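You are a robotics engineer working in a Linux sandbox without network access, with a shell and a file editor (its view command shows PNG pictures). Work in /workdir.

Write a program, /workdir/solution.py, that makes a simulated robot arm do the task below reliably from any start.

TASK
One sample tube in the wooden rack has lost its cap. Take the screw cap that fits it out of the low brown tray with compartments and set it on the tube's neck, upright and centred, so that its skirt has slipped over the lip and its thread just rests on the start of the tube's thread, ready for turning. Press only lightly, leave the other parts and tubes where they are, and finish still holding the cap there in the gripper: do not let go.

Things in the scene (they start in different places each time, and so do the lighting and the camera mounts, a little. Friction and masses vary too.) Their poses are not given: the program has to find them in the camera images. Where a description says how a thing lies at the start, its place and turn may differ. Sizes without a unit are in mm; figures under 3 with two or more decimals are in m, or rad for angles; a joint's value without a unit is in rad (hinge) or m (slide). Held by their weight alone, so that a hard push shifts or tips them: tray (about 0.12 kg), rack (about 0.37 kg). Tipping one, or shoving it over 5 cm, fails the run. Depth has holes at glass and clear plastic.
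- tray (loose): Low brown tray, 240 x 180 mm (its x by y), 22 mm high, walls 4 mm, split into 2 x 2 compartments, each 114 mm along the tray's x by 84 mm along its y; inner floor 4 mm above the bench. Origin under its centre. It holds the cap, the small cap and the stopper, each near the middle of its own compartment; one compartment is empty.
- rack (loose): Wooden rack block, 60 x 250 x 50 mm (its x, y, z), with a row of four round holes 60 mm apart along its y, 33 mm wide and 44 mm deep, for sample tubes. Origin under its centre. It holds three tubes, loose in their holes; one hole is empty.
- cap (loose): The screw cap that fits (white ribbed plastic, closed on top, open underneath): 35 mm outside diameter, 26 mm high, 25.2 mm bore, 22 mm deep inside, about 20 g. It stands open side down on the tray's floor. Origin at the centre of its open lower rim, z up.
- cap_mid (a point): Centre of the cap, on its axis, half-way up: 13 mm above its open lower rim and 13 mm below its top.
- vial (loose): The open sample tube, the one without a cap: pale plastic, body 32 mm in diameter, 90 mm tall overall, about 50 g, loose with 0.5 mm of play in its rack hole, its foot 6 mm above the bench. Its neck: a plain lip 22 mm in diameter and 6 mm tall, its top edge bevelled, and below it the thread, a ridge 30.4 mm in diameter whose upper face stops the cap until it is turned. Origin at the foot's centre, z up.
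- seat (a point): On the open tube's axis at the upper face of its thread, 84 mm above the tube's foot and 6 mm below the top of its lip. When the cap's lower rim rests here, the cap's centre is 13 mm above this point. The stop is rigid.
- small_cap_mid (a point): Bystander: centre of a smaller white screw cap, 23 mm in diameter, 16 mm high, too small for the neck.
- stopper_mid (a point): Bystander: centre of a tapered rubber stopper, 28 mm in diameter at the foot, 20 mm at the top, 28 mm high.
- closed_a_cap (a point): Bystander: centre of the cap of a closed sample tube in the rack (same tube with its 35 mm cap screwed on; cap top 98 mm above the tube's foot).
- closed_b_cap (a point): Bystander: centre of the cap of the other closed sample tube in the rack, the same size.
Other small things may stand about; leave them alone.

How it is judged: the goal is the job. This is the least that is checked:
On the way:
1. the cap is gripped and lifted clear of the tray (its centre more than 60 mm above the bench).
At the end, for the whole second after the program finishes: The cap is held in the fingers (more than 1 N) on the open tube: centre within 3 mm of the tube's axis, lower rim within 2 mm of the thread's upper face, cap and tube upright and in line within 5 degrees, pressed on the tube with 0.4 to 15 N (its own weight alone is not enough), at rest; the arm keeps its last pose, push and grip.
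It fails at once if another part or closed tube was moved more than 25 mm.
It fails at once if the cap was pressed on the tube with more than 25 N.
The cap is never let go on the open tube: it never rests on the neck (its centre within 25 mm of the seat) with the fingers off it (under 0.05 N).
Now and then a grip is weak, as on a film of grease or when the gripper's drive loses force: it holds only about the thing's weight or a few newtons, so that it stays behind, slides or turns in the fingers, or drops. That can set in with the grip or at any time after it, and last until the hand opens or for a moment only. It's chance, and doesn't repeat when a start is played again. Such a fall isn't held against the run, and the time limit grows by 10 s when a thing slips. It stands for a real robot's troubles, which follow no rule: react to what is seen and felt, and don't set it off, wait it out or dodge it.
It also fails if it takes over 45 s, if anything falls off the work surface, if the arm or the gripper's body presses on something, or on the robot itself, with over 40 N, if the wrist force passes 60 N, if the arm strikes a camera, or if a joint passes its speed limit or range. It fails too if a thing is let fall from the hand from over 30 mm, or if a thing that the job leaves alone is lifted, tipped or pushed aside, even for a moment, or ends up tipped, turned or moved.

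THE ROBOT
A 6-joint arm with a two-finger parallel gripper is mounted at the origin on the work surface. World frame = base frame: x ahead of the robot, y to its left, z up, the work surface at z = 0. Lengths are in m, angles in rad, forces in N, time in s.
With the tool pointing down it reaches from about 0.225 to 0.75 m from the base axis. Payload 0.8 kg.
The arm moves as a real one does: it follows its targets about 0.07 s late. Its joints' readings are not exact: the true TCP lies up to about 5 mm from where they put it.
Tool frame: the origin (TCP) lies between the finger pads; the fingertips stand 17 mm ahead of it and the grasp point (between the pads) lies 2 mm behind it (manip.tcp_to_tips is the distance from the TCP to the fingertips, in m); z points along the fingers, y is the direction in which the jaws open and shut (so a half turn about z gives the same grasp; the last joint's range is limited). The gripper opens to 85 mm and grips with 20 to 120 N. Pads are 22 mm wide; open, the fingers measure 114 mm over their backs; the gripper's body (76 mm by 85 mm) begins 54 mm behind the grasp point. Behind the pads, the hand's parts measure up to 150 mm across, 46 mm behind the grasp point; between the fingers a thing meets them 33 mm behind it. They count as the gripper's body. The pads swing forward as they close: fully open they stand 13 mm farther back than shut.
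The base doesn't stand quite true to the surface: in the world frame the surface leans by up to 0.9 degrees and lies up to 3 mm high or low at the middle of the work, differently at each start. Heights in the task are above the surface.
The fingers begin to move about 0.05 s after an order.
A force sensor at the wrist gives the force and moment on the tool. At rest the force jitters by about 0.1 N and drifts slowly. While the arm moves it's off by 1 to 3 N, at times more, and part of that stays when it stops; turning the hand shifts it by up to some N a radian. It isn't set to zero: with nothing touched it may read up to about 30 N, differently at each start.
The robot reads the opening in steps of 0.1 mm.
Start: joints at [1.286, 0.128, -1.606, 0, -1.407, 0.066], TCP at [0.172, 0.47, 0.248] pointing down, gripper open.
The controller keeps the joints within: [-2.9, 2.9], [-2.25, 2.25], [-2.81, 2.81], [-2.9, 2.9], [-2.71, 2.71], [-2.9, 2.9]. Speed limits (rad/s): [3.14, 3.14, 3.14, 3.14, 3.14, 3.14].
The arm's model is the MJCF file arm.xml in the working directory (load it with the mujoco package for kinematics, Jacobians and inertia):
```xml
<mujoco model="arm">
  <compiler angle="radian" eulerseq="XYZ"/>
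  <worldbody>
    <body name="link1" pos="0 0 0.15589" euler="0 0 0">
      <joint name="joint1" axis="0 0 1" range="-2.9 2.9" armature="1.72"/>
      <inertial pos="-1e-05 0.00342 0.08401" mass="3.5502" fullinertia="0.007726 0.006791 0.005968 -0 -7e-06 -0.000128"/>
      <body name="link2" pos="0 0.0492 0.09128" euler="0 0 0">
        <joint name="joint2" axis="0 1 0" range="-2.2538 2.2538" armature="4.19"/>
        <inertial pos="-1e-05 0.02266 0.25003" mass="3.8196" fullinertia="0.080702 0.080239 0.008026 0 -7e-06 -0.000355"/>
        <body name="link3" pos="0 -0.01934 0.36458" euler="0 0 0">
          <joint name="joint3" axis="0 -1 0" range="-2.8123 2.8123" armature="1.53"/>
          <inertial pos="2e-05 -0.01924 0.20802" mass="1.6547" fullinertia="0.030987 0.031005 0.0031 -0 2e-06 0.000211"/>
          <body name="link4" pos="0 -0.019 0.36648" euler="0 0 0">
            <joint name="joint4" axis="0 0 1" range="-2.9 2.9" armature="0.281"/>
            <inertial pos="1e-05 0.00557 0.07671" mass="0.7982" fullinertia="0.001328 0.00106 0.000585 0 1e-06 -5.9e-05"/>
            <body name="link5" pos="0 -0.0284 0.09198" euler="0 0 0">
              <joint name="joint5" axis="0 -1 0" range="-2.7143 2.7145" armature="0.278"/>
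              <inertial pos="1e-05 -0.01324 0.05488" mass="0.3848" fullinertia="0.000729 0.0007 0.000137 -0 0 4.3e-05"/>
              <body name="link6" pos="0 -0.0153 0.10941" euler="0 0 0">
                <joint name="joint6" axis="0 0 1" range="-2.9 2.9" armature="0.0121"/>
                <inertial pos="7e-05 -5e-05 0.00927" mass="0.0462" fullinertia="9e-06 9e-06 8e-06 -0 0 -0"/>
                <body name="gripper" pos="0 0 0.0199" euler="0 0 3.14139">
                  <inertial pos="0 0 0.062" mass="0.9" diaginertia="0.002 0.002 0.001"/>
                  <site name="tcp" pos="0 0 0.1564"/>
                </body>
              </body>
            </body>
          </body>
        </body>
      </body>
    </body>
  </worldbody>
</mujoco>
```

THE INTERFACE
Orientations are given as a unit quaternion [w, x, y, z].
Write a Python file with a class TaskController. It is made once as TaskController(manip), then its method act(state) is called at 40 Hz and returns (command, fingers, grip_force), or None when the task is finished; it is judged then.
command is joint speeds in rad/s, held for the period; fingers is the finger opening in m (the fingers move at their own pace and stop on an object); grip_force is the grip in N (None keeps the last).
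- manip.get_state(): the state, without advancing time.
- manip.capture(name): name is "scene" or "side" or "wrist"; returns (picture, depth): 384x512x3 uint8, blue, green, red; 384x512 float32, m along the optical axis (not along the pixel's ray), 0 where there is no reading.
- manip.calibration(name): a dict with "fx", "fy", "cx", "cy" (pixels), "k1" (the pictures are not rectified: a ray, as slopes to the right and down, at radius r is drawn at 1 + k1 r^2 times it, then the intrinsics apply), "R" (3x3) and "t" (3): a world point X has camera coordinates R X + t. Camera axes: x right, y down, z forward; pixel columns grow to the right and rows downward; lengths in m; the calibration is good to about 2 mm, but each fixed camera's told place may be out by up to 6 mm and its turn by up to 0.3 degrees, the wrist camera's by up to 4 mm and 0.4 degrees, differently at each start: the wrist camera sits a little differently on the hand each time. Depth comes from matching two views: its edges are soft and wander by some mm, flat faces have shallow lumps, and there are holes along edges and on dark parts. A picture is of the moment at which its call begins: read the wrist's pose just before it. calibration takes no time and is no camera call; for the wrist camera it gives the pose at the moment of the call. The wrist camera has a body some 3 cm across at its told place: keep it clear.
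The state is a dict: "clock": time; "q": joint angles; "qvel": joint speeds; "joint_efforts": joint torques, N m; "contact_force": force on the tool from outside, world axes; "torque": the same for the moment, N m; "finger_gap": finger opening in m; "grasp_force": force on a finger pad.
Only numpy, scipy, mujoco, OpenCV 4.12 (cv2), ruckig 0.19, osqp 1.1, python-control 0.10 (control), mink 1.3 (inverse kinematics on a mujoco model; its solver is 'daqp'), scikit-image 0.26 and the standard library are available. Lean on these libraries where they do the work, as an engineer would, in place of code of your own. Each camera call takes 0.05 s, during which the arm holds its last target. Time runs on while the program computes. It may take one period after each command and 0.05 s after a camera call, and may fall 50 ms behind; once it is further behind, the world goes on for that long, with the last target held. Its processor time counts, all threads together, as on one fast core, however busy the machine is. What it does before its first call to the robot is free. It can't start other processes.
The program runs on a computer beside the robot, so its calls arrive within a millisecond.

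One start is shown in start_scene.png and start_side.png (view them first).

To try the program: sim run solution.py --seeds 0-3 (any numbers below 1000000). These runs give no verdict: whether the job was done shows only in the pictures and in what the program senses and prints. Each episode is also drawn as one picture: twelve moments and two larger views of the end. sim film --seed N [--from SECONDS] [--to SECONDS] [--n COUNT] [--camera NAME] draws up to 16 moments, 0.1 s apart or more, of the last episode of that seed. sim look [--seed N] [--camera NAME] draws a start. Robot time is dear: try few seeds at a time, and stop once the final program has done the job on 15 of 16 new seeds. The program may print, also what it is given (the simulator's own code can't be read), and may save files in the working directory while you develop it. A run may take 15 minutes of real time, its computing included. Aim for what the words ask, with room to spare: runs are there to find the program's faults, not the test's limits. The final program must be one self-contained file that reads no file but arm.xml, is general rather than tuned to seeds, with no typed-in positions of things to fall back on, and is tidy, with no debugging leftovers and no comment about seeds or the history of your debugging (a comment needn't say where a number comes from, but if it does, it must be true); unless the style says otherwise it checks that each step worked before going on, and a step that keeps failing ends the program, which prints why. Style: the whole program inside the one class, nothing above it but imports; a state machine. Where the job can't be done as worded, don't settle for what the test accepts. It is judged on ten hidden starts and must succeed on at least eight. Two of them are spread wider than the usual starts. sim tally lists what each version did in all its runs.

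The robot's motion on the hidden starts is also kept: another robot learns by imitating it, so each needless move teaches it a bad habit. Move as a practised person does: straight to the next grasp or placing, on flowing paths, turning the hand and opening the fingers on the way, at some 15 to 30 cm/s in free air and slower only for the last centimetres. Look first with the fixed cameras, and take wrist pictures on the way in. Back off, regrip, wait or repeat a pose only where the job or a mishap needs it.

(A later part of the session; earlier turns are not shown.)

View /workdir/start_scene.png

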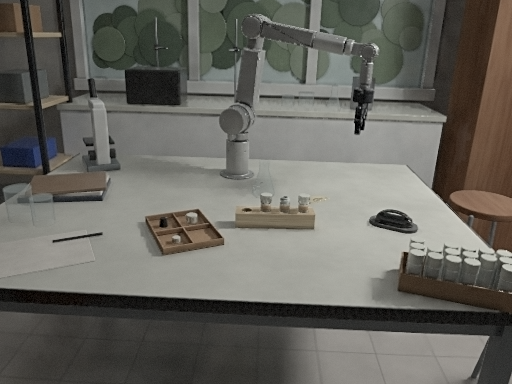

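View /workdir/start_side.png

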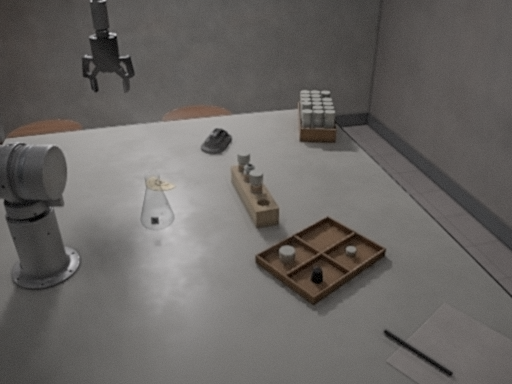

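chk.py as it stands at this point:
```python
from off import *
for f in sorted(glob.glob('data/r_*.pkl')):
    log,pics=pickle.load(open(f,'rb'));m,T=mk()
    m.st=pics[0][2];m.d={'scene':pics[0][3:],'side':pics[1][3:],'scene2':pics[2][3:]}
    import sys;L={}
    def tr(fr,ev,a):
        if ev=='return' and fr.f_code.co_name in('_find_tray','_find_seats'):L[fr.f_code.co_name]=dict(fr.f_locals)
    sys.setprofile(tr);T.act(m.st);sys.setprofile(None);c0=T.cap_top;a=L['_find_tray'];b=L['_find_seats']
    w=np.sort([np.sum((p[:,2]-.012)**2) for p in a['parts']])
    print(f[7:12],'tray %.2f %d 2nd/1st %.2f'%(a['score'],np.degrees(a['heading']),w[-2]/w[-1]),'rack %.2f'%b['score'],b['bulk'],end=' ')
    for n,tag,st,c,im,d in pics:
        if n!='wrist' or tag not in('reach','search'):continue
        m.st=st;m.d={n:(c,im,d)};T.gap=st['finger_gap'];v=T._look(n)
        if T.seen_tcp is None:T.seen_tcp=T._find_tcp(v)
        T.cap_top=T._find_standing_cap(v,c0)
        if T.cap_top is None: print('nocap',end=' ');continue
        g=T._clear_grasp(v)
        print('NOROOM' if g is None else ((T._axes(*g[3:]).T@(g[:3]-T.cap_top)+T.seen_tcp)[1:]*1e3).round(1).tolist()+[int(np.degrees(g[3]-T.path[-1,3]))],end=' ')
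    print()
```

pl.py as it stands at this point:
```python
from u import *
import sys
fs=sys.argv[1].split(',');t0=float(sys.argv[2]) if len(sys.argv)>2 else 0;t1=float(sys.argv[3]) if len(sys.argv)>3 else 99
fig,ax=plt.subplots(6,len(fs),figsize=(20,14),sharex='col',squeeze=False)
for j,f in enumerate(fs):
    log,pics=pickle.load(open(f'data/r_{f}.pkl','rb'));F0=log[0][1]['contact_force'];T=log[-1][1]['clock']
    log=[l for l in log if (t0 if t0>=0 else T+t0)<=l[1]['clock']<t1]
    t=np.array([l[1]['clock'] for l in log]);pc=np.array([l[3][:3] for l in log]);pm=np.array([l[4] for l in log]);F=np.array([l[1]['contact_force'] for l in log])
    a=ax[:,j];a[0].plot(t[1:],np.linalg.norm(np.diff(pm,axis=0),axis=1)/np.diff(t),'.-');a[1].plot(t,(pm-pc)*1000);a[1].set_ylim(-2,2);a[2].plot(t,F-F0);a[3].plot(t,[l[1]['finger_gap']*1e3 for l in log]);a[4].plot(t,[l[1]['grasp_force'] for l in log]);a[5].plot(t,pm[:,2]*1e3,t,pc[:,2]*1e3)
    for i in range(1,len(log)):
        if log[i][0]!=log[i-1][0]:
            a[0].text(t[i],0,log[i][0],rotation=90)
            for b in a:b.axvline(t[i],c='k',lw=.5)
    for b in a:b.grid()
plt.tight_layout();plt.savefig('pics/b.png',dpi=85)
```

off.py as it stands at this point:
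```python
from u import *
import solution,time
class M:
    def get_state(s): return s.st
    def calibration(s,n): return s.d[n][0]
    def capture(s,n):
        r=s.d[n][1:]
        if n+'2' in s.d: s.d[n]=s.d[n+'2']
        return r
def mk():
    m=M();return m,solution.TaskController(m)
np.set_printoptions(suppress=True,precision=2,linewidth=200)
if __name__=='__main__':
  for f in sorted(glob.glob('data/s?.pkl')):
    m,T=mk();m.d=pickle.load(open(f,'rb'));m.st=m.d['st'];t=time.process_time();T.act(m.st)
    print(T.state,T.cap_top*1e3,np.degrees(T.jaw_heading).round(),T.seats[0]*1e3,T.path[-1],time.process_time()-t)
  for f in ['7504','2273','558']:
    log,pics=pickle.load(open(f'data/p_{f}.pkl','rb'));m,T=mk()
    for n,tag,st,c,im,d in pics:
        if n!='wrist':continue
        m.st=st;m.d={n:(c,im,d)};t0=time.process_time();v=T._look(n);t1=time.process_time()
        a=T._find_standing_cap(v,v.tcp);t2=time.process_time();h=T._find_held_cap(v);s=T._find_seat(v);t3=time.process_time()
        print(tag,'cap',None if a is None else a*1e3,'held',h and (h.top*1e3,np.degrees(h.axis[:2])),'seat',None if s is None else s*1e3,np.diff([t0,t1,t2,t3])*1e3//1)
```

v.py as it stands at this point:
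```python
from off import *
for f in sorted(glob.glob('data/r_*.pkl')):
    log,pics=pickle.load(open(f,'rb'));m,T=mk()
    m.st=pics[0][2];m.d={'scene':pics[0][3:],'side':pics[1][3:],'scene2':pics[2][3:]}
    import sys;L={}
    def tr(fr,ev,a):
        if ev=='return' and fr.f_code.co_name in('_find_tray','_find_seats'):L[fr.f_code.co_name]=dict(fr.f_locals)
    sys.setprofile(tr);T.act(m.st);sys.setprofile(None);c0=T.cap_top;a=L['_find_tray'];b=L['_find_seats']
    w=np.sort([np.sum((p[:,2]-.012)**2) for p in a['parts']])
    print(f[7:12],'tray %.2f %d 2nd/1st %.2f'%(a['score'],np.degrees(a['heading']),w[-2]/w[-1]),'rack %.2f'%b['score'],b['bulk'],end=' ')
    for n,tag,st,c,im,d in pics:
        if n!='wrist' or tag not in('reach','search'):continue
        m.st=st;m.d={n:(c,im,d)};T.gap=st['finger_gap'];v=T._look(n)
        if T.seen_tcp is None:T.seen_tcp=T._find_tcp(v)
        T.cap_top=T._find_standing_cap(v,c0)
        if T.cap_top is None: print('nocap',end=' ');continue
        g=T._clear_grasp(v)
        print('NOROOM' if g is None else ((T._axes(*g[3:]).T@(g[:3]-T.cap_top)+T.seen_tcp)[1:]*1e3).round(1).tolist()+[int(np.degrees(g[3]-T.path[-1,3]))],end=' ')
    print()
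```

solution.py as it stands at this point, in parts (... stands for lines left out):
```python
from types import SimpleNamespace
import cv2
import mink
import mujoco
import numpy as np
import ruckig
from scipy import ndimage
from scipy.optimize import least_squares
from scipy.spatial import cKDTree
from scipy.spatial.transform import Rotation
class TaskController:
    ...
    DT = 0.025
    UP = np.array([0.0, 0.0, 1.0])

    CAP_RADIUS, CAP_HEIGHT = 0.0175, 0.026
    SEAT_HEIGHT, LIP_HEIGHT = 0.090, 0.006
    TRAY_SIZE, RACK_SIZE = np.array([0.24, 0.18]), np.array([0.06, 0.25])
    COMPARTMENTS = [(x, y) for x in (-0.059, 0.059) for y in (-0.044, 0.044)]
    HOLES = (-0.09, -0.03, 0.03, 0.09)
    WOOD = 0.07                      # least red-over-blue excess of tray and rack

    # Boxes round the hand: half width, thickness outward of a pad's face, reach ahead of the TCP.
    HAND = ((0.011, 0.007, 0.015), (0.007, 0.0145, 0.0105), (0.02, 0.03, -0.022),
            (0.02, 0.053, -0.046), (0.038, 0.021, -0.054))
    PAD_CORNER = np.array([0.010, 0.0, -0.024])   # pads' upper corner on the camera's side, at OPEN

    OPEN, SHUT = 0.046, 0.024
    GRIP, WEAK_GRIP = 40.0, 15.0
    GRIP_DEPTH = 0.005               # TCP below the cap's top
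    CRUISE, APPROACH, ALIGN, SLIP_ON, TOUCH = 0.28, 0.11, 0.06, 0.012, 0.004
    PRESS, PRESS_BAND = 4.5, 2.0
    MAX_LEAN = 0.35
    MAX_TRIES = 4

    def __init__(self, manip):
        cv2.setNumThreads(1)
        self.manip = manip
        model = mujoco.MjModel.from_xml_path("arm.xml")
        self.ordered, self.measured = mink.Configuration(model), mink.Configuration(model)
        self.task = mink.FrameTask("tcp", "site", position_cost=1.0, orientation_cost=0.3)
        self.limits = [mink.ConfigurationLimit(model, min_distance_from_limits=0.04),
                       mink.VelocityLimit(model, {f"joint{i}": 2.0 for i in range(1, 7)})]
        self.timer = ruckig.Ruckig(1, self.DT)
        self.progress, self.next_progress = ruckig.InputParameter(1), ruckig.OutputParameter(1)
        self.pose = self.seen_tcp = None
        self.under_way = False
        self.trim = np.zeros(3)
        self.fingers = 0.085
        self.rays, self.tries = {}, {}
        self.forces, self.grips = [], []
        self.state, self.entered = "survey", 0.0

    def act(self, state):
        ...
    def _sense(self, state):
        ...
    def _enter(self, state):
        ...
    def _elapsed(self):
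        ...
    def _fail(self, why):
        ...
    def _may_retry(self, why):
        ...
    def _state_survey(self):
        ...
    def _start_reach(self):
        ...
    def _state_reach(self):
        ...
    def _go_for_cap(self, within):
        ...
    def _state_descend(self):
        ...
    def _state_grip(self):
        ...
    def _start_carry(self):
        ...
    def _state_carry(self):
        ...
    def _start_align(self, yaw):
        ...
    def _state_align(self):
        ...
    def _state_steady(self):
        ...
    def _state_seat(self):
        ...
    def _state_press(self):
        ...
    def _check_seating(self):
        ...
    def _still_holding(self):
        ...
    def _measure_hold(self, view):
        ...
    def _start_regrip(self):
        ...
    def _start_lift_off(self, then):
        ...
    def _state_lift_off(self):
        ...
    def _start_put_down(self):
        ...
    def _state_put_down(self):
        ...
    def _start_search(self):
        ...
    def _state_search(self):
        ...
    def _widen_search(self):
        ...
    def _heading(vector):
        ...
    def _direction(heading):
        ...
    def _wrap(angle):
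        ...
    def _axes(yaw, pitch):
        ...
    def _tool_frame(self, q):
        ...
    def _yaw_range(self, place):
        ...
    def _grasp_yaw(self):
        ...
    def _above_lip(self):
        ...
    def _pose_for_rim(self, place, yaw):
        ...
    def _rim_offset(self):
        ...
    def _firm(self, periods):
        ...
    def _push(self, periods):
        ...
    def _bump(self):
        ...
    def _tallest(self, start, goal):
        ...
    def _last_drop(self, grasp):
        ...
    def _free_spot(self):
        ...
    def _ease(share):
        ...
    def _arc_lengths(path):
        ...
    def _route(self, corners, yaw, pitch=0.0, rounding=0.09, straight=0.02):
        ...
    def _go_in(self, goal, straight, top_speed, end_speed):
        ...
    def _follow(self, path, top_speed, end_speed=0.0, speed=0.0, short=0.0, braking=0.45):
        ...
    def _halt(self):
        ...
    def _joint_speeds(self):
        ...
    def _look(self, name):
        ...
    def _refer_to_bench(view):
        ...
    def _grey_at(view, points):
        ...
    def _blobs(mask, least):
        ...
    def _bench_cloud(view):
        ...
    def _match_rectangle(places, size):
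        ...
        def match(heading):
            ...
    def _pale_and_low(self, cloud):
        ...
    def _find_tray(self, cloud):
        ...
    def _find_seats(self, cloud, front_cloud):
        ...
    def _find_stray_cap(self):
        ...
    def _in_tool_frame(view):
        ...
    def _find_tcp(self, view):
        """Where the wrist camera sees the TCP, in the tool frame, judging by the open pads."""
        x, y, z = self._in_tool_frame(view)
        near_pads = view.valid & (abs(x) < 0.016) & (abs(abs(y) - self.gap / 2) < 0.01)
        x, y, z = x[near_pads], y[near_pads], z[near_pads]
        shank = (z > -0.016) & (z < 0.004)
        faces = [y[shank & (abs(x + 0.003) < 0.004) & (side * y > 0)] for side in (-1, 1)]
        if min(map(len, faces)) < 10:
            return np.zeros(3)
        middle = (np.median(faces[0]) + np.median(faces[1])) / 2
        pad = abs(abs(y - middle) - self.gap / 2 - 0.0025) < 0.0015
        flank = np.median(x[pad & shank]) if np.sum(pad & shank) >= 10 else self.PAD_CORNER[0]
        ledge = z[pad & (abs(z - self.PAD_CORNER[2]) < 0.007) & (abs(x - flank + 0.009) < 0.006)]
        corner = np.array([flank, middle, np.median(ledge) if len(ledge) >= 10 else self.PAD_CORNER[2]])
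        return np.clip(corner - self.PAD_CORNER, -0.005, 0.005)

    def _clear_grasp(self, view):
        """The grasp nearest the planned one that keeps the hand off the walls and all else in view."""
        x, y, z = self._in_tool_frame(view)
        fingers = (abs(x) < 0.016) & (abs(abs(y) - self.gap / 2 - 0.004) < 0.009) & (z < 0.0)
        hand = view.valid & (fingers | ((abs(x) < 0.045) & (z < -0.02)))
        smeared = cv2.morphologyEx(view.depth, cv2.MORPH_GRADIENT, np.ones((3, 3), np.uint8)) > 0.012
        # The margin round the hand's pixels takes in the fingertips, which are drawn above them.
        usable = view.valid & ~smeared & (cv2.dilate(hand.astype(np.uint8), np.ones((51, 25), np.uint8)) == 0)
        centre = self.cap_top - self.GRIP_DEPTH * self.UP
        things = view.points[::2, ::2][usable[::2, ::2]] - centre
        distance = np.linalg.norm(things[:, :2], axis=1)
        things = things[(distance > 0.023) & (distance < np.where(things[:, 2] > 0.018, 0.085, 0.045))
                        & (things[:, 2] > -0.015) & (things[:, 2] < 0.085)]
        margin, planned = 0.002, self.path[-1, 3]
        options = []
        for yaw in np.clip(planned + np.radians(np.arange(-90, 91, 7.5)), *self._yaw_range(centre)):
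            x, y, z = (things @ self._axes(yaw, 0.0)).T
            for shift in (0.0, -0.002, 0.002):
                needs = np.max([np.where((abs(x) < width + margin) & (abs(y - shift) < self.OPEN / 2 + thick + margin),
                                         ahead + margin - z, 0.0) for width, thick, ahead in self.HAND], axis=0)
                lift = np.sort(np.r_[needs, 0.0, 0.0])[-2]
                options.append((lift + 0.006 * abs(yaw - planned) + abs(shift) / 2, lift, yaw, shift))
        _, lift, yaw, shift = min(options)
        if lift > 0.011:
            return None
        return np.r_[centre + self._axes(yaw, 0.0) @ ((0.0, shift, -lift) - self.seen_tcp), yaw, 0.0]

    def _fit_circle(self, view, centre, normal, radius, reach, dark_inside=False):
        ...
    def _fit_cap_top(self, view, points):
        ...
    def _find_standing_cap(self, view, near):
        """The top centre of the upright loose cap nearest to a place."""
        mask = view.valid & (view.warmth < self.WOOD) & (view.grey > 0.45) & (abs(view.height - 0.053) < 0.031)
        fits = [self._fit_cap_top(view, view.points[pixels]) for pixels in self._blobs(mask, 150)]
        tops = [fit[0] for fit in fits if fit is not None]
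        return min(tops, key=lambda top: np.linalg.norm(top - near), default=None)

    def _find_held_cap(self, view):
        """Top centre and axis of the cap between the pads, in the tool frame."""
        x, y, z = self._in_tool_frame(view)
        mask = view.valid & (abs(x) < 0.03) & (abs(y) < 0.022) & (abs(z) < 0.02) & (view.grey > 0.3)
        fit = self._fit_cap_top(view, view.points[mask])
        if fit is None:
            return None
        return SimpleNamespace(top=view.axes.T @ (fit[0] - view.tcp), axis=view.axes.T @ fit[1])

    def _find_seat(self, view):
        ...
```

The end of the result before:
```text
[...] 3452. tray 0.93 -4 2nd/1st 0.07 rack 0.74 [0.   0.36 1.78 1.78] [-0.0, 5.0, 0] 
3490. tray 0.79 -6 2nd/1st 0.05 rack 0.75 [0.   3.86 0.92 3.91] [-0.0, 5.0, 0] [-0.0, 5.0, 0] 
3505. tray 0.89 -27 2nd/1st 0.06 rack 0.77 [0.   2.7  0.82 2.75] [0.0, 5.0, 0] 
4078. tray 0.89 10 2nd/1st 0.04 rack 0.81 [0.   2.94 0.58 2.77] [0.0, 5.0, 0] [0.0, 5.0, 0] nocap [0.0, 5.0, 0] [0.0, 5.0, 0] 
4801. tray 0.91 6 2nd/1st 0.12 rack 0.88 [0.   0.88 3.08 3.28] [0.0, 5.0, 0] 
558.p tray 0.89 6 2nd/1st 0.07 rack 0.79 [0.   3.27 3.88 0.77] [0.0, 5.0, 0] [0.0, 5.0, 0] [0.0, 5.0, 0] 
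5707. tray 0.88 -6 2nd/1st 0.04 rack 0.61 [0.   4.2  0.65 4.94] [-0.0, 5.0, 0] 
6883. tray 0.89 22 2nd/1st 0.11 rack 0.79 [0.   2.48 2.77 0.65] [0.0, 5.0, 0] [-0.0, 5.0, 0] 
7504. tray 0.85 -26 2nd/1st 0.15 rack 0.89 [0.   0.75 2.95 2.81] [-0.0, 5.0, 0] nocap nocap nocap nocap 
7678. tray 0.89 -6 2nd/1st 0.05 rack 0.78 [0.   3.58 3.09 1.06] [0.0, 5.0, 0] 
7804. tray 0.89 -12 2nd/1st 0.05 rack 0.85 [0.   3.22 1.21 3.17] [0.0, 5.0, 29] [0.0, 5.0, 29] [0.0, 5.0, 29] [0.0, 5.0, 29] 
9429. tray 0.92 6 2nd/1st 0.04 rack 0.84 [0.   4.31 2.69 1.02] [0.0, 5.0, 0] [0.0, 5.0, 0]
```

```bash
cd /workdir; python3 - <<'E'
s=open('solution.py').read()
def rep(a,b):
    global s
    assert s.count(a)==1,a
    s=s.replace(a,b)
rep('''    def _clear_grasp(self, view):
        """The grasp nearest the planned one that keeps the hand off the walls and all else in view."""
''','''    def _things_around(self, view, centre):
        """Points of what stands near the cap, relative to its centre."""
''')
rep("""        centre = self.cap_top - self.GRIP_DEPTH * self.UP
        things = view""","""        things = view""")
rep("""        margin, planned = 0.002, self.path[-1, 3]
""",'''        # Walls are straight, and go on where the fingers hide them.
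        sides = np.round((self._heading(things.T) - self.jaw_heading) / (np.pi / 2)) % 4
        hidden = []
        for wall in (things[sides == side] for side in range(4) if np.sum(sides == side) >= 15):
            along = np.r_[cv2.fitLine(1e3 * wall[:, :2], cv2.DIST_HUBER, 0, 0.01, 0.01)[:2, 0], 0.0]
            if np.ptp(wall @ along) > 0.02:
                hidden += [wall - 0.025 * along, wall + 0.025 * along]
        return np.vstack([things, *hidden])

    def _clear_grasp(self, view):
        """The grasp nearest the planned one that keeps the hand off the walls and all else in view."""
        centre = self.cap_top - self.GRIP_DEPTH * self.UP
        things = self._things_around(view, centre)
        margin, planned = 0.0015, self.path[-1, 3]
''')
open('solution.py','w').write(s)
E
OMP_NUM_THREADS=1 python3 chk.py | cut -c1-6,65-; cat solution.py devtail.py > dev.py; sim run dev.py --seeds 5-6 | grep -v drawn; sim tally | tail -2; sim film --seed 6 --from 3.4 --to 5.6 --n 12 --camera wrist | tee /tmp/o; cp $(grep -o '/workdir/pics/.*png' /tmp/o) pics/f.png; python3 pl.py 3490,7804 0
```

View /workdir/pics/f.png

View /workdir/pics/b.png

```text
11433  [0.0, 5.0, 0] 
16988  [-0.0, 5.0, 0] 
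2273. [-0.0, 5.0, 0] 
232.p -0.0, 5.0, 0] 
3452. [-0.0, 5.0, 0] 
3490. [-0.0, 5.0, 0] [-0.0, 5.0, 0] 
3505.  [0.0, 5.0, 0] 
4078. [0.0, 5.0, 0] [0.0, 5.0, 0] nocap [0.0, 5.0, 0] [0.0, 5.0, 0] 
4801. 0.0, 5.0, 0] 
558.p 0.0, 5.0, 0] [0.0, 5.0, 0] [0.0, 5.0, 0] 
5707. [-0.0, 5.0, 0] 
6883. [0.0, 5.0, 0] [-0.0, 5.0, 0] 
7504.  [-0.0, 5.0, 0] nocap nocap nocap nocap 
7678. [0.0, 5.0, 0] 
7804.  [-0.0, 5.0, 45] [0.0, 5.0, -45] [0.0, 5.0, -45] [-0.0, 5.0, 45] 
9429. 0.0, 5.0, 0] [0.0, 5.0, 0] 
seed 5: stopped at 8.80 s: the program stopped with an error, or used up its computing time (8.8 s, 0.05 s of it while the program computed)
  peaks (forces smoothed over 0.04 s; joint_speed as a share of its limit): {'wrist_N': 3.74, 'joint_speed': 0.25}
  printed:
    Traceback (most recent call last):
      File "/workdir/dev.py", line 827, in act
        if s.state=='done' and s.after<40: return np.zeros(6),s.fingers,s.grip
                                                                        ^^^^^^
    AttributeError: 'TaskController' object has no attribute 'grip'. Did you mean: 'grips'?
    8.8 s: cap held on the tube: 0.2 mm off its axis, rim +0.1 mm from the thread, tilt 0.8 deg, push 3.3 N
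seed 6: stopped at 11.53 s: the program stopped with an error, or used up its computing time (11.53 s, 0.06 s of it while the program computed)
  peaks (forces smoothed over 0.04 s; joint_speed as a share of its limit): {'wrist_N': 4.53, 'joint_speed': 0.39}
  printed:
    Traceback (most recent call last):
      File "/workdir/dev.py", line 827, in act
        if s.state=='done' and s.after<40: return np.zeros(6),s.fingers,s.grip
                                                                        ^^^^^^
    AttributeError: 'TaskController' object has no attribute 'grip'. Did you mean: 'grips'?
    5.4 s: the grip has gone weak; trying again
    5.5 s: the cap slipped out of the fingers; trying again
    11.5 s: cap held on the tube: 0.3 mm off its axis, rim -0.0 mm from the thread, tilt 0.6 deg, push 3.4 N
2 run
version 6, dev.py: 2 runs, on seeds 5-6; peak wrist force 4 N, highest fall 2 mm, largest shift of a thing to be left alone 0 mm
The program as it stands hasn't run.
picture: /workdir/pics/part_1_6.png
```

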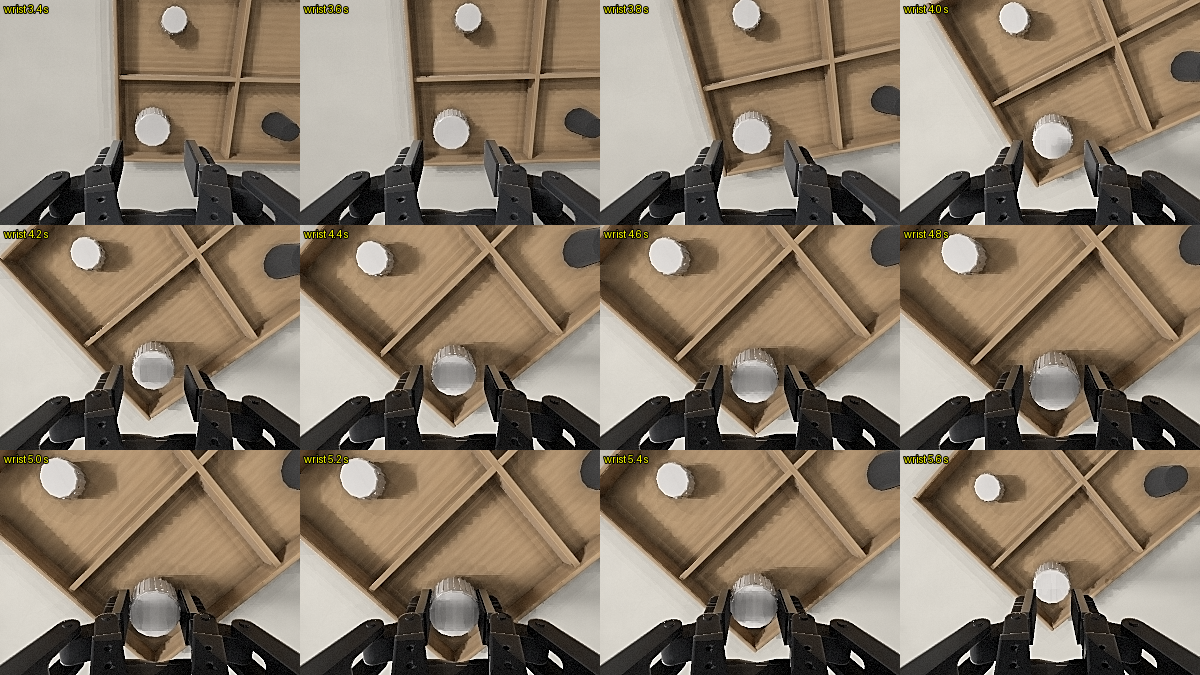

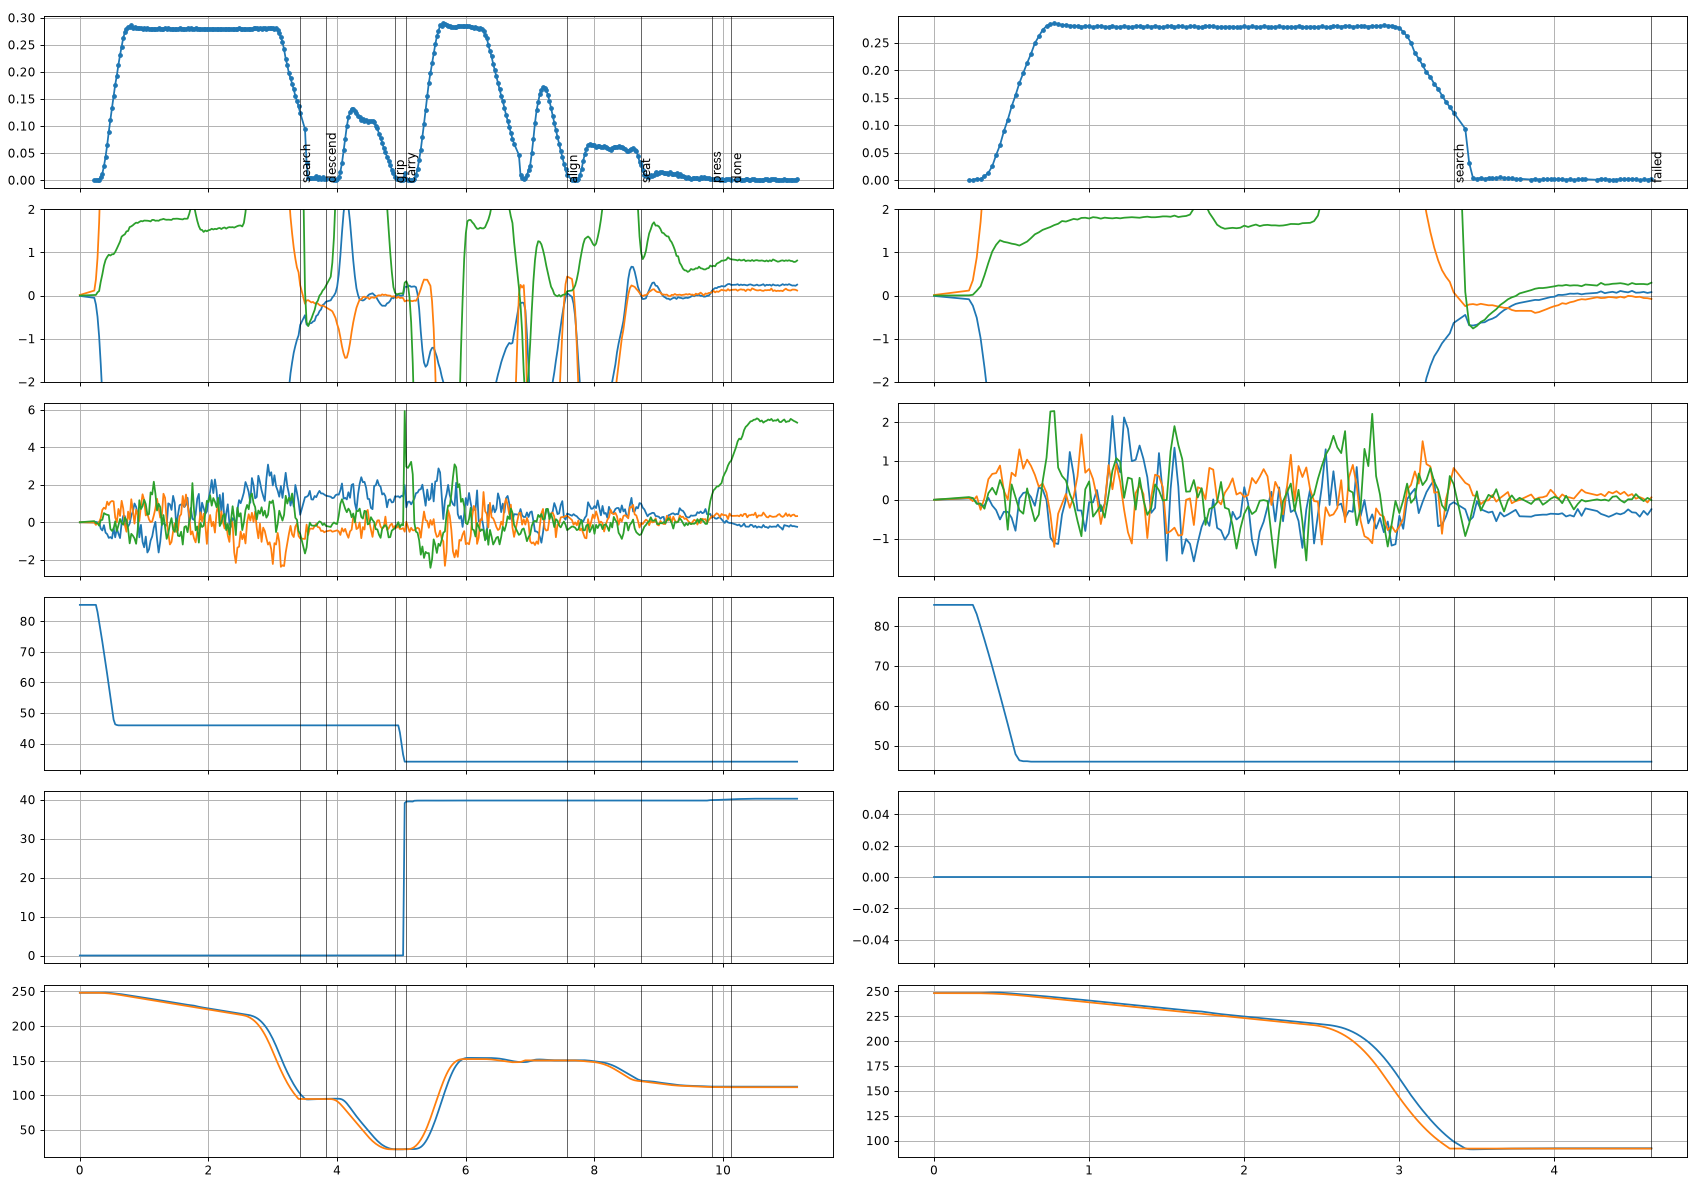

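```bash
cd /workdir; sed -i 's/s.fingers,s.grip$/s.fingers,s.GRIP/' devtail.py; python3 - <<'E'
s=open('solution.py').read()
def rep(a,b):
    global s
    assert s.count(a)==1,a
    s=s.replace(a,b)
rep("""        x, y, z = self._in_tool_frame(view)
        fingers = (abs(x) < 0.016) & (abs(abs(y) - self.gap / 2 - 0.004) < 0.009) & (z < 0.0)
        hand = view.valid & (fingers | ((abs(x) < 0.045) & (z < -0.02)))
""","")
rep("""        usable = view.valid & ~smeared & (cv2.dilate(hand.astype(np.uint8), np.ones((51, 25), np.uint8)) == 0)
""","""        hand = cv2.dilate(self._hand_pixels(view).astype(np.uint8), np.ones((51, 25), np.uint8)) > 0
        usable = view.valid & ~smeared & ~hand
""")
rep("""    def _things_around(""",'''    def _hand_pixels(self, view):
        """Where the hand is drawn, apart from the fingertips."""
        x, y, z = self._in_tool_frame(view)
        fingers = (abs(x) < 0.016) & (abs(abs(y - self.seen_tcp[1]) - self.gap / 2 - 0.005) < 0.008) & (z < 0.0)
        return view.valid & (fingers | ((abs(x) < 0.045) & (z < -0.02)))

    def _things_around(''')
rep("""(view.grey > 0.45) & (abs(view.height - 0.053) < 0.031)
""","""(view.grey > 0.2) & (abs(view.height - 0.053) < 0.031)
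        mask &= ~self._hand_pixels(view)
""")
rep("(abs(y) < 0.022) & (abs(z) < 0.02) & (view.grey > 0.3)","(abs(y - self.seen_tcp[1]) < self.gap / 2 - 0.001) & (abs(z) < 0.02)")
rep("""        self.pose = self.seen_tcp = None
        self.under_way = False
        self.trim = np.zeros(3)
        self.fingers = 0.085
        self.rays, self.tries = {}, {}
        self.forces, self.grips = [], []
        self.state, self.entered = "survey", 0.0
""","""        self.state, self.entered, self.tries = "survey", 0.0, {}
        # Sensed: time, finger gap, TCP, and the records of upward force and of grip force.
        self.clock = self.gap = self.tcp = None
        self.forces, self.grips, self.tare = [], [], 0.0
        # Ordered: hand pose, the path it moves on, an offset that takes out tracking error, finger gap.
        self.pose = self.path = self.lengths = None
        self.under_way, self.trim, self.fingers = False, np.zeros(3), 0.085
        # Seen: the scene, the loose cap, candidate seats, and the TCP and held cap in the tool frame.
        self.rays = {}
        self.scenery = self.bench = self.tray_heading = self.cap_top = self.seats = None
        self.seen_tcp = self.hold = None
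        # Kept by single states.
        self.press_limit = self.after_lift_off = self.set_down_at = None
""")
s=s.replace("jaw_heading","tray_heading")
rep("    WOOD = 0.07                      # least red-over-blue excess of tray and rack","    WOOD = 0.07  # least red-over-blue excess of tray and rack")
rep("    GRIP_DEPTH = 0.005               # TCP","    GRIP_DEPTH = 0.005  # TCP")
rep("0.012, 0.004\n","0.012, 0.004  # speeds\n")
open('solution.py','w').write(s)
E
OMP_NUM_THREADS=1 python3 chk.py | cut -c1-6,63-; cat > v.py <<'E'
from off import *
import old1
for f in sorted(glob.glob('data/r_*.pkl')):
    log,pics=pickle.load(open(f,'rb'));m,T=mk();O=old1.TaskController(m)
    for n,tag,st,c,im,d in pics:
        if n!='wrist':continue
        m.st=st;m.d={n:(c,im,d)};T.gap=st['finger_gap'];v=T._look(n)
        if T.seen_tcp is None:T.seen_tcp=T._find_tcp(v)
        if tag not in('reach','search'):print((T._find_held_cap(v).top-O._find_held_cap(v).top)*1e3,end=' ')
    print()
E
python3 v.py; sed -n 1,345p solution.py; awk 'length>120' solution.py; wc -l solution.py
```

```text
11433 3] [0.0, 5.0, 0] 
16988 1] [-0.0, 5.0, 0] 
2273. ] [-0.0, 5.0, 0] 
232.p  [-0.0, 5.0, 0] 
3452. ] [-0.0, 5.0, 0] 
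3490. ] [-0.0, 5.0, 0] [-0.0, 5.0, 0] 
3505. 5] [0.0, 5.0, 0] 
4078. ] [0.0, 5.0, 0] [0.0, 5.0, 0] nocap [0.0, 5.0, 0] [0.0, 5.0, 0] 
4801.  [0.0, 5.0, 0] 
558.p  [0.0, 5.0, 0] [0.0, 5.0, 0] [0.0, 5.0, 0] 
5707. ] [-0.0, 5.0, 0] 
6883. ] [0.0, 5.0, 0] [-0.0, 5.0, 0] 
7504. 1] [-0.0, 5.0, 0] nocap nocap nocap nocap 
7678. ] [0.0, 5.0, 0] 
7804. 7] [-0.0, 5.0, 45] [0.0, 5.0, -45] [0.0, 5.0, -45] [-0.0, 5.0, 45] 
9429.  [0.0, 5.0, 0] [0.0, 5.0, 0] 
[-0.   -0.02  0.  ] [ 0.04  0.01 -0.  ] 
[-0.03 -0.02  0.  ] [-0.12  0.05 -0.  ] [-0.04  0.01 -0.  ] 
[-0.03  0.   -0.  ] [0.01 0.05 0.01] [ 0.04 -0.04  0.  ] [-0.03  0.01  0.  ] [0.02 0.05 0.  ] 
[-0.05 -0.01  0.  ] [ 0.04  0.02 -0.  ] 
[-0.17 -0.03  0.  ] [ 0.05  0.01 -0.  ] 
[-0.    0.03 -0.  ] [ 0.02  0.02 -0.  ] [-0.01 -0.02 -0.  ] 
[ 0.02  0.01 -0.  ] [-0.05 -0.04  0.01] 
[-0.05 -0.01  0.  ] [ 0.02  0.01 -0.  ] 
[-0.02  0.01 -0.01] [-0.09  0.    0.  ] 
[ 0.01 -0.01  0.  ] [-0.01 -0.    0.  ] 
[-0.23 -0.04  0.  ] [ 0.01 -0.   -0.  ] 
[ 0.02  0.02 -0.  ] [ 0.09 -0.   -0.  ] [ 0.02  0.02 -0.  ] [-0.1  -0.02 -0.  ] 

[-0.09  0.01  0.01] [-0.34 -0.28 -0.  ] 

[-0.05 -0.05  0.01] [ 0.02  0.03 -0.01] 
from types import SimpleNamespace

import cv2
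import mink
import mujoco
import numpy as np
import ruckig
from scipy import ndimage
from scipy.optimize import least_squares
from scipy.spatial import cKDTree
from scipy.spatial.transform import Rotation


class TaskController:
    """Takes the fitting cap from the tray and holds it, lightly pressed, on the open tube.

    States:      survey > reach > descend > grip > carry > align > seat > press > done
    On mishaps:  steady (the cap may have slid), lift_off and put_down (bad grip),
                 search (cap lost, or set down to be gripped anew), failed

    A hand pose is (x, y, z, yaw, pitch): the TCP, the heading of the tool's x axis (the
    wrist camera's side) and the lean about the jaws' axis. The held cap and the tube's mouth
    are measured in one wrist picture, so the errors of camera mount and joints largely cancel.
    """

    DT = 0.025
    UP = np.array([0.0, 0.0, 1.0])

    CAP_RADIUS, CAP_HEIGHT = 0.0175, 0.026
    SEAT_HEIGHT, LIP_HEIGHT = 0.090, 0.006
    TRAY_SIZE, RACK_SIZE = np.array([0.24, 0.18]), np.array([0.06, 0.25])
    COMPARTMENTS = [(x, y) for x in (-0.059, 0.059) for y in (-0.044, 0.044)]
    HOLES = (-0.09, -0.03, 0.03, 0.09)
    WOOD = 0.07  # least red-over-blue excess of tray and rack

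    # Boxes round the hand: half width, thickness outward of a pad's face, reach ahead of the TCP.
    HAND = ((0.011, 0.007, 0.015), (0.007, 0.0145, 0.0105), (0.02, 0.03, -0.022),
            (0.02, 0.053, -0.046), (0.038, 0.021, -0.054))
    PAD_CORNER = np.array([0.010, 0.0, -0.024])   # pads' upper corner on the camera's side, at OPEN

    OPEN, SHUT = 0.046, 0.024
    GRIP, WEAK_GRIP = 40.0, 15.0
    GRIP_DEPTH = 0.005  # TCP below the cap's top
    CRUISE, APPROACH, ALIGN, SLIP_ON, TOUCH = 0.28, 0.11, 0.06, 0.012, 0.004  # speeds
    PRESS, PRESS_BAND = 4.5, 2.0
    MAX_LEAN = 0.35
    MAX_TRIES = 4

    def __init__(self, manip):
        cv2.setNumThreads(1)
        self.manip = manip
        model = mujoco.MjModel.from_xml_path("arm.xml")
        self.ordered, self.measured = mink.Configuration(model), mink.Configuration(model)
        self.task = mink.FrameTask("tcp", "site", position_cost=1.0, orientation_cost=0.3)
        self.limits = [mink.ConfigurationLimit(model, min_distance_from_limits=0.04),
                       mink.VelocityLimit(model, {f"joint{i}": 2.0 for i in range(1, 7)})]
        self.timer = ruckig.Ruckig(1, self.DT)
        self.progress, self.next_progress = ruckig.InputParameter(1), ruckig.OutputParameter(1)
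        self.state, self.entered, self.tries = "survey", 0.0, {}
        # Sensed: time, finger gap, TCP, and the records of upward force and of grip force.
        self.clock = self.gap = self.tcp = None
        self.forces, self.grips, self.tare = [], [], 0.0
        # Ordered: hand pose, the path it moves on, an offset that takes out tracking error, finger gap.
        self.pose = self.path = self.lengths = None
        self.under_way, self.trim, self.fingers = False, np.zeros(3), 0.085
        # Seen: the scene, the loose cap, candidate seats, and the TCP and held cap in the tool frame.
        self.rays = {}
        self.scenery = self.bench = self.tray_heading = self.cap_top = self.seats = None
        self.seen_tcp = self.hold = None
        # Kept by single states.
        self.press_limit = self.after_lift_off = self.set_down_at = None

    def act(self, state):
        self._sense(state)
        getattr(self, "_state_" + self.state)()
        if self.state in ("done", "failed"):
            return None
        return self._joint_speeds(), self.fingers, self.GRIP

    def _sense(self, state):
        self.clock, self.gap = state["clock"], state["finger_gap"]
        self.forces.append(state["contact_force"][2])
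        self.grips.append(state["grasp_force"])
        self.tcp, axes = self._tool_frame(state["q"])
        if self.pose is None:
            self.ordered.update(np.array(state["q"]))
            self.pose = np.r_[self.tcp, self._heading(axes[:, 0]), 0.0]

    def _enter(self, state):
        self.state, self.entered = state, self.clock

    def _elapsed(self):
        return self.clock - self.entered

    def _fail(self, why):
        print(f"{self.clock:.1f} s: giving up: {why}")
        self._enter("failed")

    def _may_retry(self, why):
        self.tries[why] = self.tries.get(why, 0) + 1
        if self.tries[why] >= self.MAX_TRIES:
            self._fail(why)
            return False
        print(f"{self.clock:.1f} s: {why}; trying again")
        return True

    # ------------------------------------------------------------------ states

    def _state_survey(self):
        """Find tray, cap, rack and open tube roughly, with the fixed cameras."""
        clouds = [self._bench_cloud(self._look(name)) for name in ("scene", "side", "scene")]
        self.scenery = np.vstack(clouds)
        tray = self._find_tray(self.scenery)
        self.seats = self._find_seats(self.scenery, np.vstack(clouds[::2]))
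        if tray is None or not self.seats:
            self._may_retry("tray with cap not found" if tray is None else "rack with tubes not found")
            return
        self.cap_top, self.tray_heading = tray
        self._start_reach()

    def _start_reach(self):
        grasp = self.cap_top - self.GRIP_DEPTH * self.UP
        look_at = self._last_drop(grasp) + 0.045
        # Depth misses glassware, so stay high until nearly over the cap.
        level = max(self.pose[2] - 0.04, self._tallest(self.pose, grasp) + 0.05, grasp[2] + look_at + 0.02)
        corners = [np.r_[grasp[:2], level], grasp]
        if self.pose[2] < level:
            corners.insert(0, np.r_[self.pose[:2], level])
        path = self._route(corners, self._grasp_yaw(), rounding=0.14, straight=self._last_drop(grasp))
        self._follow(path, self.CRUISE, self.APPROACH if self.state == "survey" else 0.0, short=look_at)
        self.fingers = self.OPEN
        self._enter("reach")

    def _state_reach(self):
        """Fly to the cap and correct the aim from a wrist picture on the way down."""
        if not self.under_way:
            self._go_for_cap(within=0.03)

    def _go_for_cap(self, within):
        """Look with the wrist camera; go down if the cap is below the hand, else go and find it."""
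        view = self._look("wrist")
        self.bench = view.bench
        if self.seen_tcp is None:
            self.seen_tcp = self._find_tcp(view)
        top = self._find_standing_cap(view, self.cap_top)
        if top is None:
            if self._may_retry("no upright cap in sight"):
                self._widen_search()
            return
        self.cap_top = top
        if np.linalg.norm(top[:2] - self.tcp[:2]) > within:
            if self._may_retry("the cap stands somewhere else"):
                self._start_reach()
            return
        grasp = self._clear_grasp(view)
        if grasp is not None:
            self._go_in(grasp, self._last_drop(grasp), self.APPROACH if self.state == "reach" else self.CRUISE, 0.0)
            self._enter("descend")
        elif self._may_retry("no room for the fingers beside the cap"):
            self._start_search()

    def _state_descend(self):
        if self._bump() > 6.0:
            if self._may_retry("the fingers met something on the way down"):
                self.pose[:3] = self.tcp
                self._follow(self._route([self.tcp + 0.04 * self.UP], self.pose[3]), self.APPROACH)
                self._enter("search")
        elif not self.under_way and (np.linalg.norm(self.tcp - self.pose[:3]) < 0.003 or self._elapsed() > 4.0):
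            self.fingers = self.SHUT
            self._enter("grip")

    def _state_grip(self):
        if self._firm(2) and abs(self.gap - 2 * self.CAP_RADIUS) < 0.004:
            top = self._axes(*self.pose[3:]).T @ (self.cap_top - self.tcp)
            self.hold = SimpleNamespace(top=top, axis=-self.UP)
            self._start_carry()
        elif self._elapsed() > 0.5 and self._may_retry("no firm grip on the cap"):
            self._start_search()

    def _start_carry(self):
        """Plan an arch that comes in camera first, so that the cap does not hide the mouth."""
        way = (self.seats[0] - self.pose[:3])[:2]
        yaw = self.pose[3]
        turn = self._wrap(self._heading(way) - yaw)
        direct = self.state == "grip" and np.linalg.norm(way) > 0.12 and abs(turn) < 1.6
        if direct:
            yaw += turn - np.clip(turn, -0.4, 0.4)
        yaw = np.clip(yaw, *self._yaw_range(self.seats[0]))
        goal = self._pose_for_rim(self._above_lip(), yaw)
        level = max(goal[2] + 0.03, self._tallest(self.pose, goal) + 0.045)
        lifted = np.r_[self.pose[:2], level]
        if direct and abs(self._wrap(self._heading(way) - yaw)) < 0.6:
            path = self._route([lifted, np.r_[goal[:2], level], goal[:3]], yaw, straight=0.005)
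            lengths = self._arc_lengths(path)
            in_view = np.argmax(np.linalg.norm(path[:, :2] - goal[:2], axis=1) < 0.031)
            self._follow(path, self.CRUISE, self.ALIGN, short=lengths[-1] - lengths[in_view])
        else:
            viewpoint = np.r_[goal[:2] - 0.035 * self._direction(yaw), level]
            self._follow(self._route([lifted, viewpoint], yaw, straight=0.0), self.CRUISE)
        self._enter("carry")

    def _state_carry(self):
        """Carry the cap over; shortly before the tube, measure both in one wrist picture."""
        if not self._still_holding() or self.under_way:
            return
        view = self._look("wrist")
        if not self._measure_hold(view):
            return
        seat = self._find_seat(view)
        if seat is not None and np.linalg.norm(seat - self.seats[0]) < 0.025:
            self.seats[0] = seat
            self._start_align(self.path[-1, 3])
        elif self._may_retry("the open tube is not where it was expected"):
            self.seats = self.seats[1:] + self.seats[:1] if seat is None else [seat] + self.seats
            self._start_carry()

    def _start_align(self, yaw):
        self._go_in(self._pose_for_rim(self._above_lip(), yaw), 0.005, self.ALIGN, self.SLIP_ON)
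        self._enter("align")

    def _state_align(self):
        if not self._still_holding():
            return
        if self._bump() > 4.0:
            self.pose[:3] = self.tcp
            if self._may_retry("the cap touched too early"):
                self._start_carry()
        elif not self._firm(1):
            self._halt()
            self._enter("steady")
        elif not self.under_way:
            self.tare = np.mean(self.forces[-6:])
            self._enter("seat")
            self._state_seat()

    def _state_steady(self):
        """The grip faltered just before the tube: measure the cap anew before going in."""
        if self._still_holding() and not self.under_way and self._firm(2) and self._measure_hold(self._look("wrist")):
            if self._rim_offset()[2] > self.LIP_HEIGHT + 0.005:
                self._start_align(self.pose[3])
            else:
                self._start_carry()

    def _state_seat(self):
        """Slip the skirt over the lip until the wrist feels a stop."""
        if not self._still_holding():
            return
        to_go = self._rim_offset()[2]
        if self._push(1) > 1.2 or to_go < -0.002:
            if to_go > 0.002:
                self.pose[2] = self.tcp[2]
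            self.press_limit = min(to_go, 0.0) - 0.001
            self._enter("press")
            return
        if to_go > 0.001:
            self.tare += 0.1 * self._push(1)
            self.trim[:2] += 0.1 * (self.pose[:2] - self.tcp[:2])
        self.pose[2] -= self.DT * np.interp(to_go, (0.0015, 0.004), (self.TOUCH, self.SLIP_ON))

    def _state_press(self):
        """Settle on a light push, then check the result with the wrist camera."""
        if not self._still_holding():
            return
        to_go, error = self._rim_offset()[2], self.PRESS - self._push(2)
        if to_go > 0.002 and self._push(2) < 1.0:
            self.pose[2] -= self.DT * self.TOUCH
        elif abs(error) > 0.75 * self.PRESS_BAND:
            self.pose[2] -= self.DT * np.clip(0.0004 * error, -self.SLIP_ON, self.TOUCH)
        settled = max(abs(error), abs(self.PRESS - self._push(8))) < self.PRESS_BAND and self._elapsed() > 0.3
        if self._firm(4) and (settled or to_go < self.press_limit or self._elapsed() > 2.5):
            self._check_seating()

    def _check_seating(self):
        view = self._look("wrist")
        if not self._measure_hold(view):
            return
        miss, push = self._rim_offset(), self._push(4)
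        aside, tilt = np.linalg.norm(miss[:2]), np.degrees(np.arccos(min(view.axes[2] @ self.hold.axis, 1.0)))
        if abs(miss[2]) > 0.0015 or aside > 0.0025 or tilt > 3.5:
            if self._may_retry("the cap does not sit on the thread"):
                self._start_lift_off(then=self._start_carry)
        elif 1.5 < push < 10.0:
            print(f"{self.clock:.1f} s: cap held on the tube: {1e3 * aside:.1f} mm off its axis, rim "
                  f"{1e3 * miss[2]:+.1f} mm from the thread, tilt {tilt:.1f} deg, push {push:.1f} N")
            self._enter("done")
        elif self._may_retry("the cap gives way in the fingers when pressed"):
            self._start_regrip()

    def _still_holding(self):
        """Watch the grip, and begin a recovery if the cap is gone or the grip stays weak."""
        if self.gap < 2 * self.CAP_RADIUS - 0.007:
            if self._may_retry("the cap slipped out of the fingers"):
                self.cap_top = np.r_[self.tcp[:2], self.cap_top[2]]
                self._start_search()
            return False
        # Just after the lift it costs little to stand the cap down again, so react sooner there.
        periods = 4 if np.linalg.norm(self.tcp - self.cap_top) < 0.06 else 12
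        if max(self.grips[-periods:]) < self.WEAK_GRIP and self.state not in ("lift_off", "put_down"):
            if self._may_retry("the grip has gone weak"):
                self._start_regrip()
            return False
        return True

    def _measure_hold(self, view):
        """Update the cap's pose in the hand, and begin a regrip if that pose is no use."""
        hold = self._find_held_cap(view)
        self.hold = hold or self.hold
        if hold is not None and -hold.axis[2] > np.cos(self.MAX_LEAN):
            return True
        if self._may_retry("the cap sits badly in the fingers"):
            self._start_regrip()
        return False

    def _start_regrip(self):
        if np.linalg.norm(self._rim_offset()) < 2 * self.LIP_HEIGHT:
            self._start_lift_off(then=self._start_put_down)
        else:
            self._start_put_down()

    def _start_lift_off(self, then):
        self.after_lift_off = then
        self._follow(self._route([self.pose[:3] + 0.006 * self.UP], *self.pose[3:]), 2 * self.SLIP_ON)
        self._enter("lift_off")

    def _state_lift_off(self):
        """See that the cap comes along before leaving the neck: it must not be let go there."""
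        if not self._still_holding() or self.under_way:
            return
        self.hold = self._find_held_cap(self._look("wrist")) or self.hold
        if self._rim_offset()[2] > 0.002:
            self.after_lift_off()
        elif self.hold.top[2] > 0.002:
            self._fail("the grip is too weak to press the cap or to lift it off the tube")
        elif self._may_retry("the cap stays behind on the tube"):
            self._start_lift_off(self.after_lift_off)

    def _start_put_down(self):
        self._halt()
        self.set_down_at = None
        self._enter("put_down")

    def _state_put_down(self):
        """Brake, then stand the cap on the nearest free spot to grip it anew."""
        if not self._still_holding():
            return
810 solution.py
```

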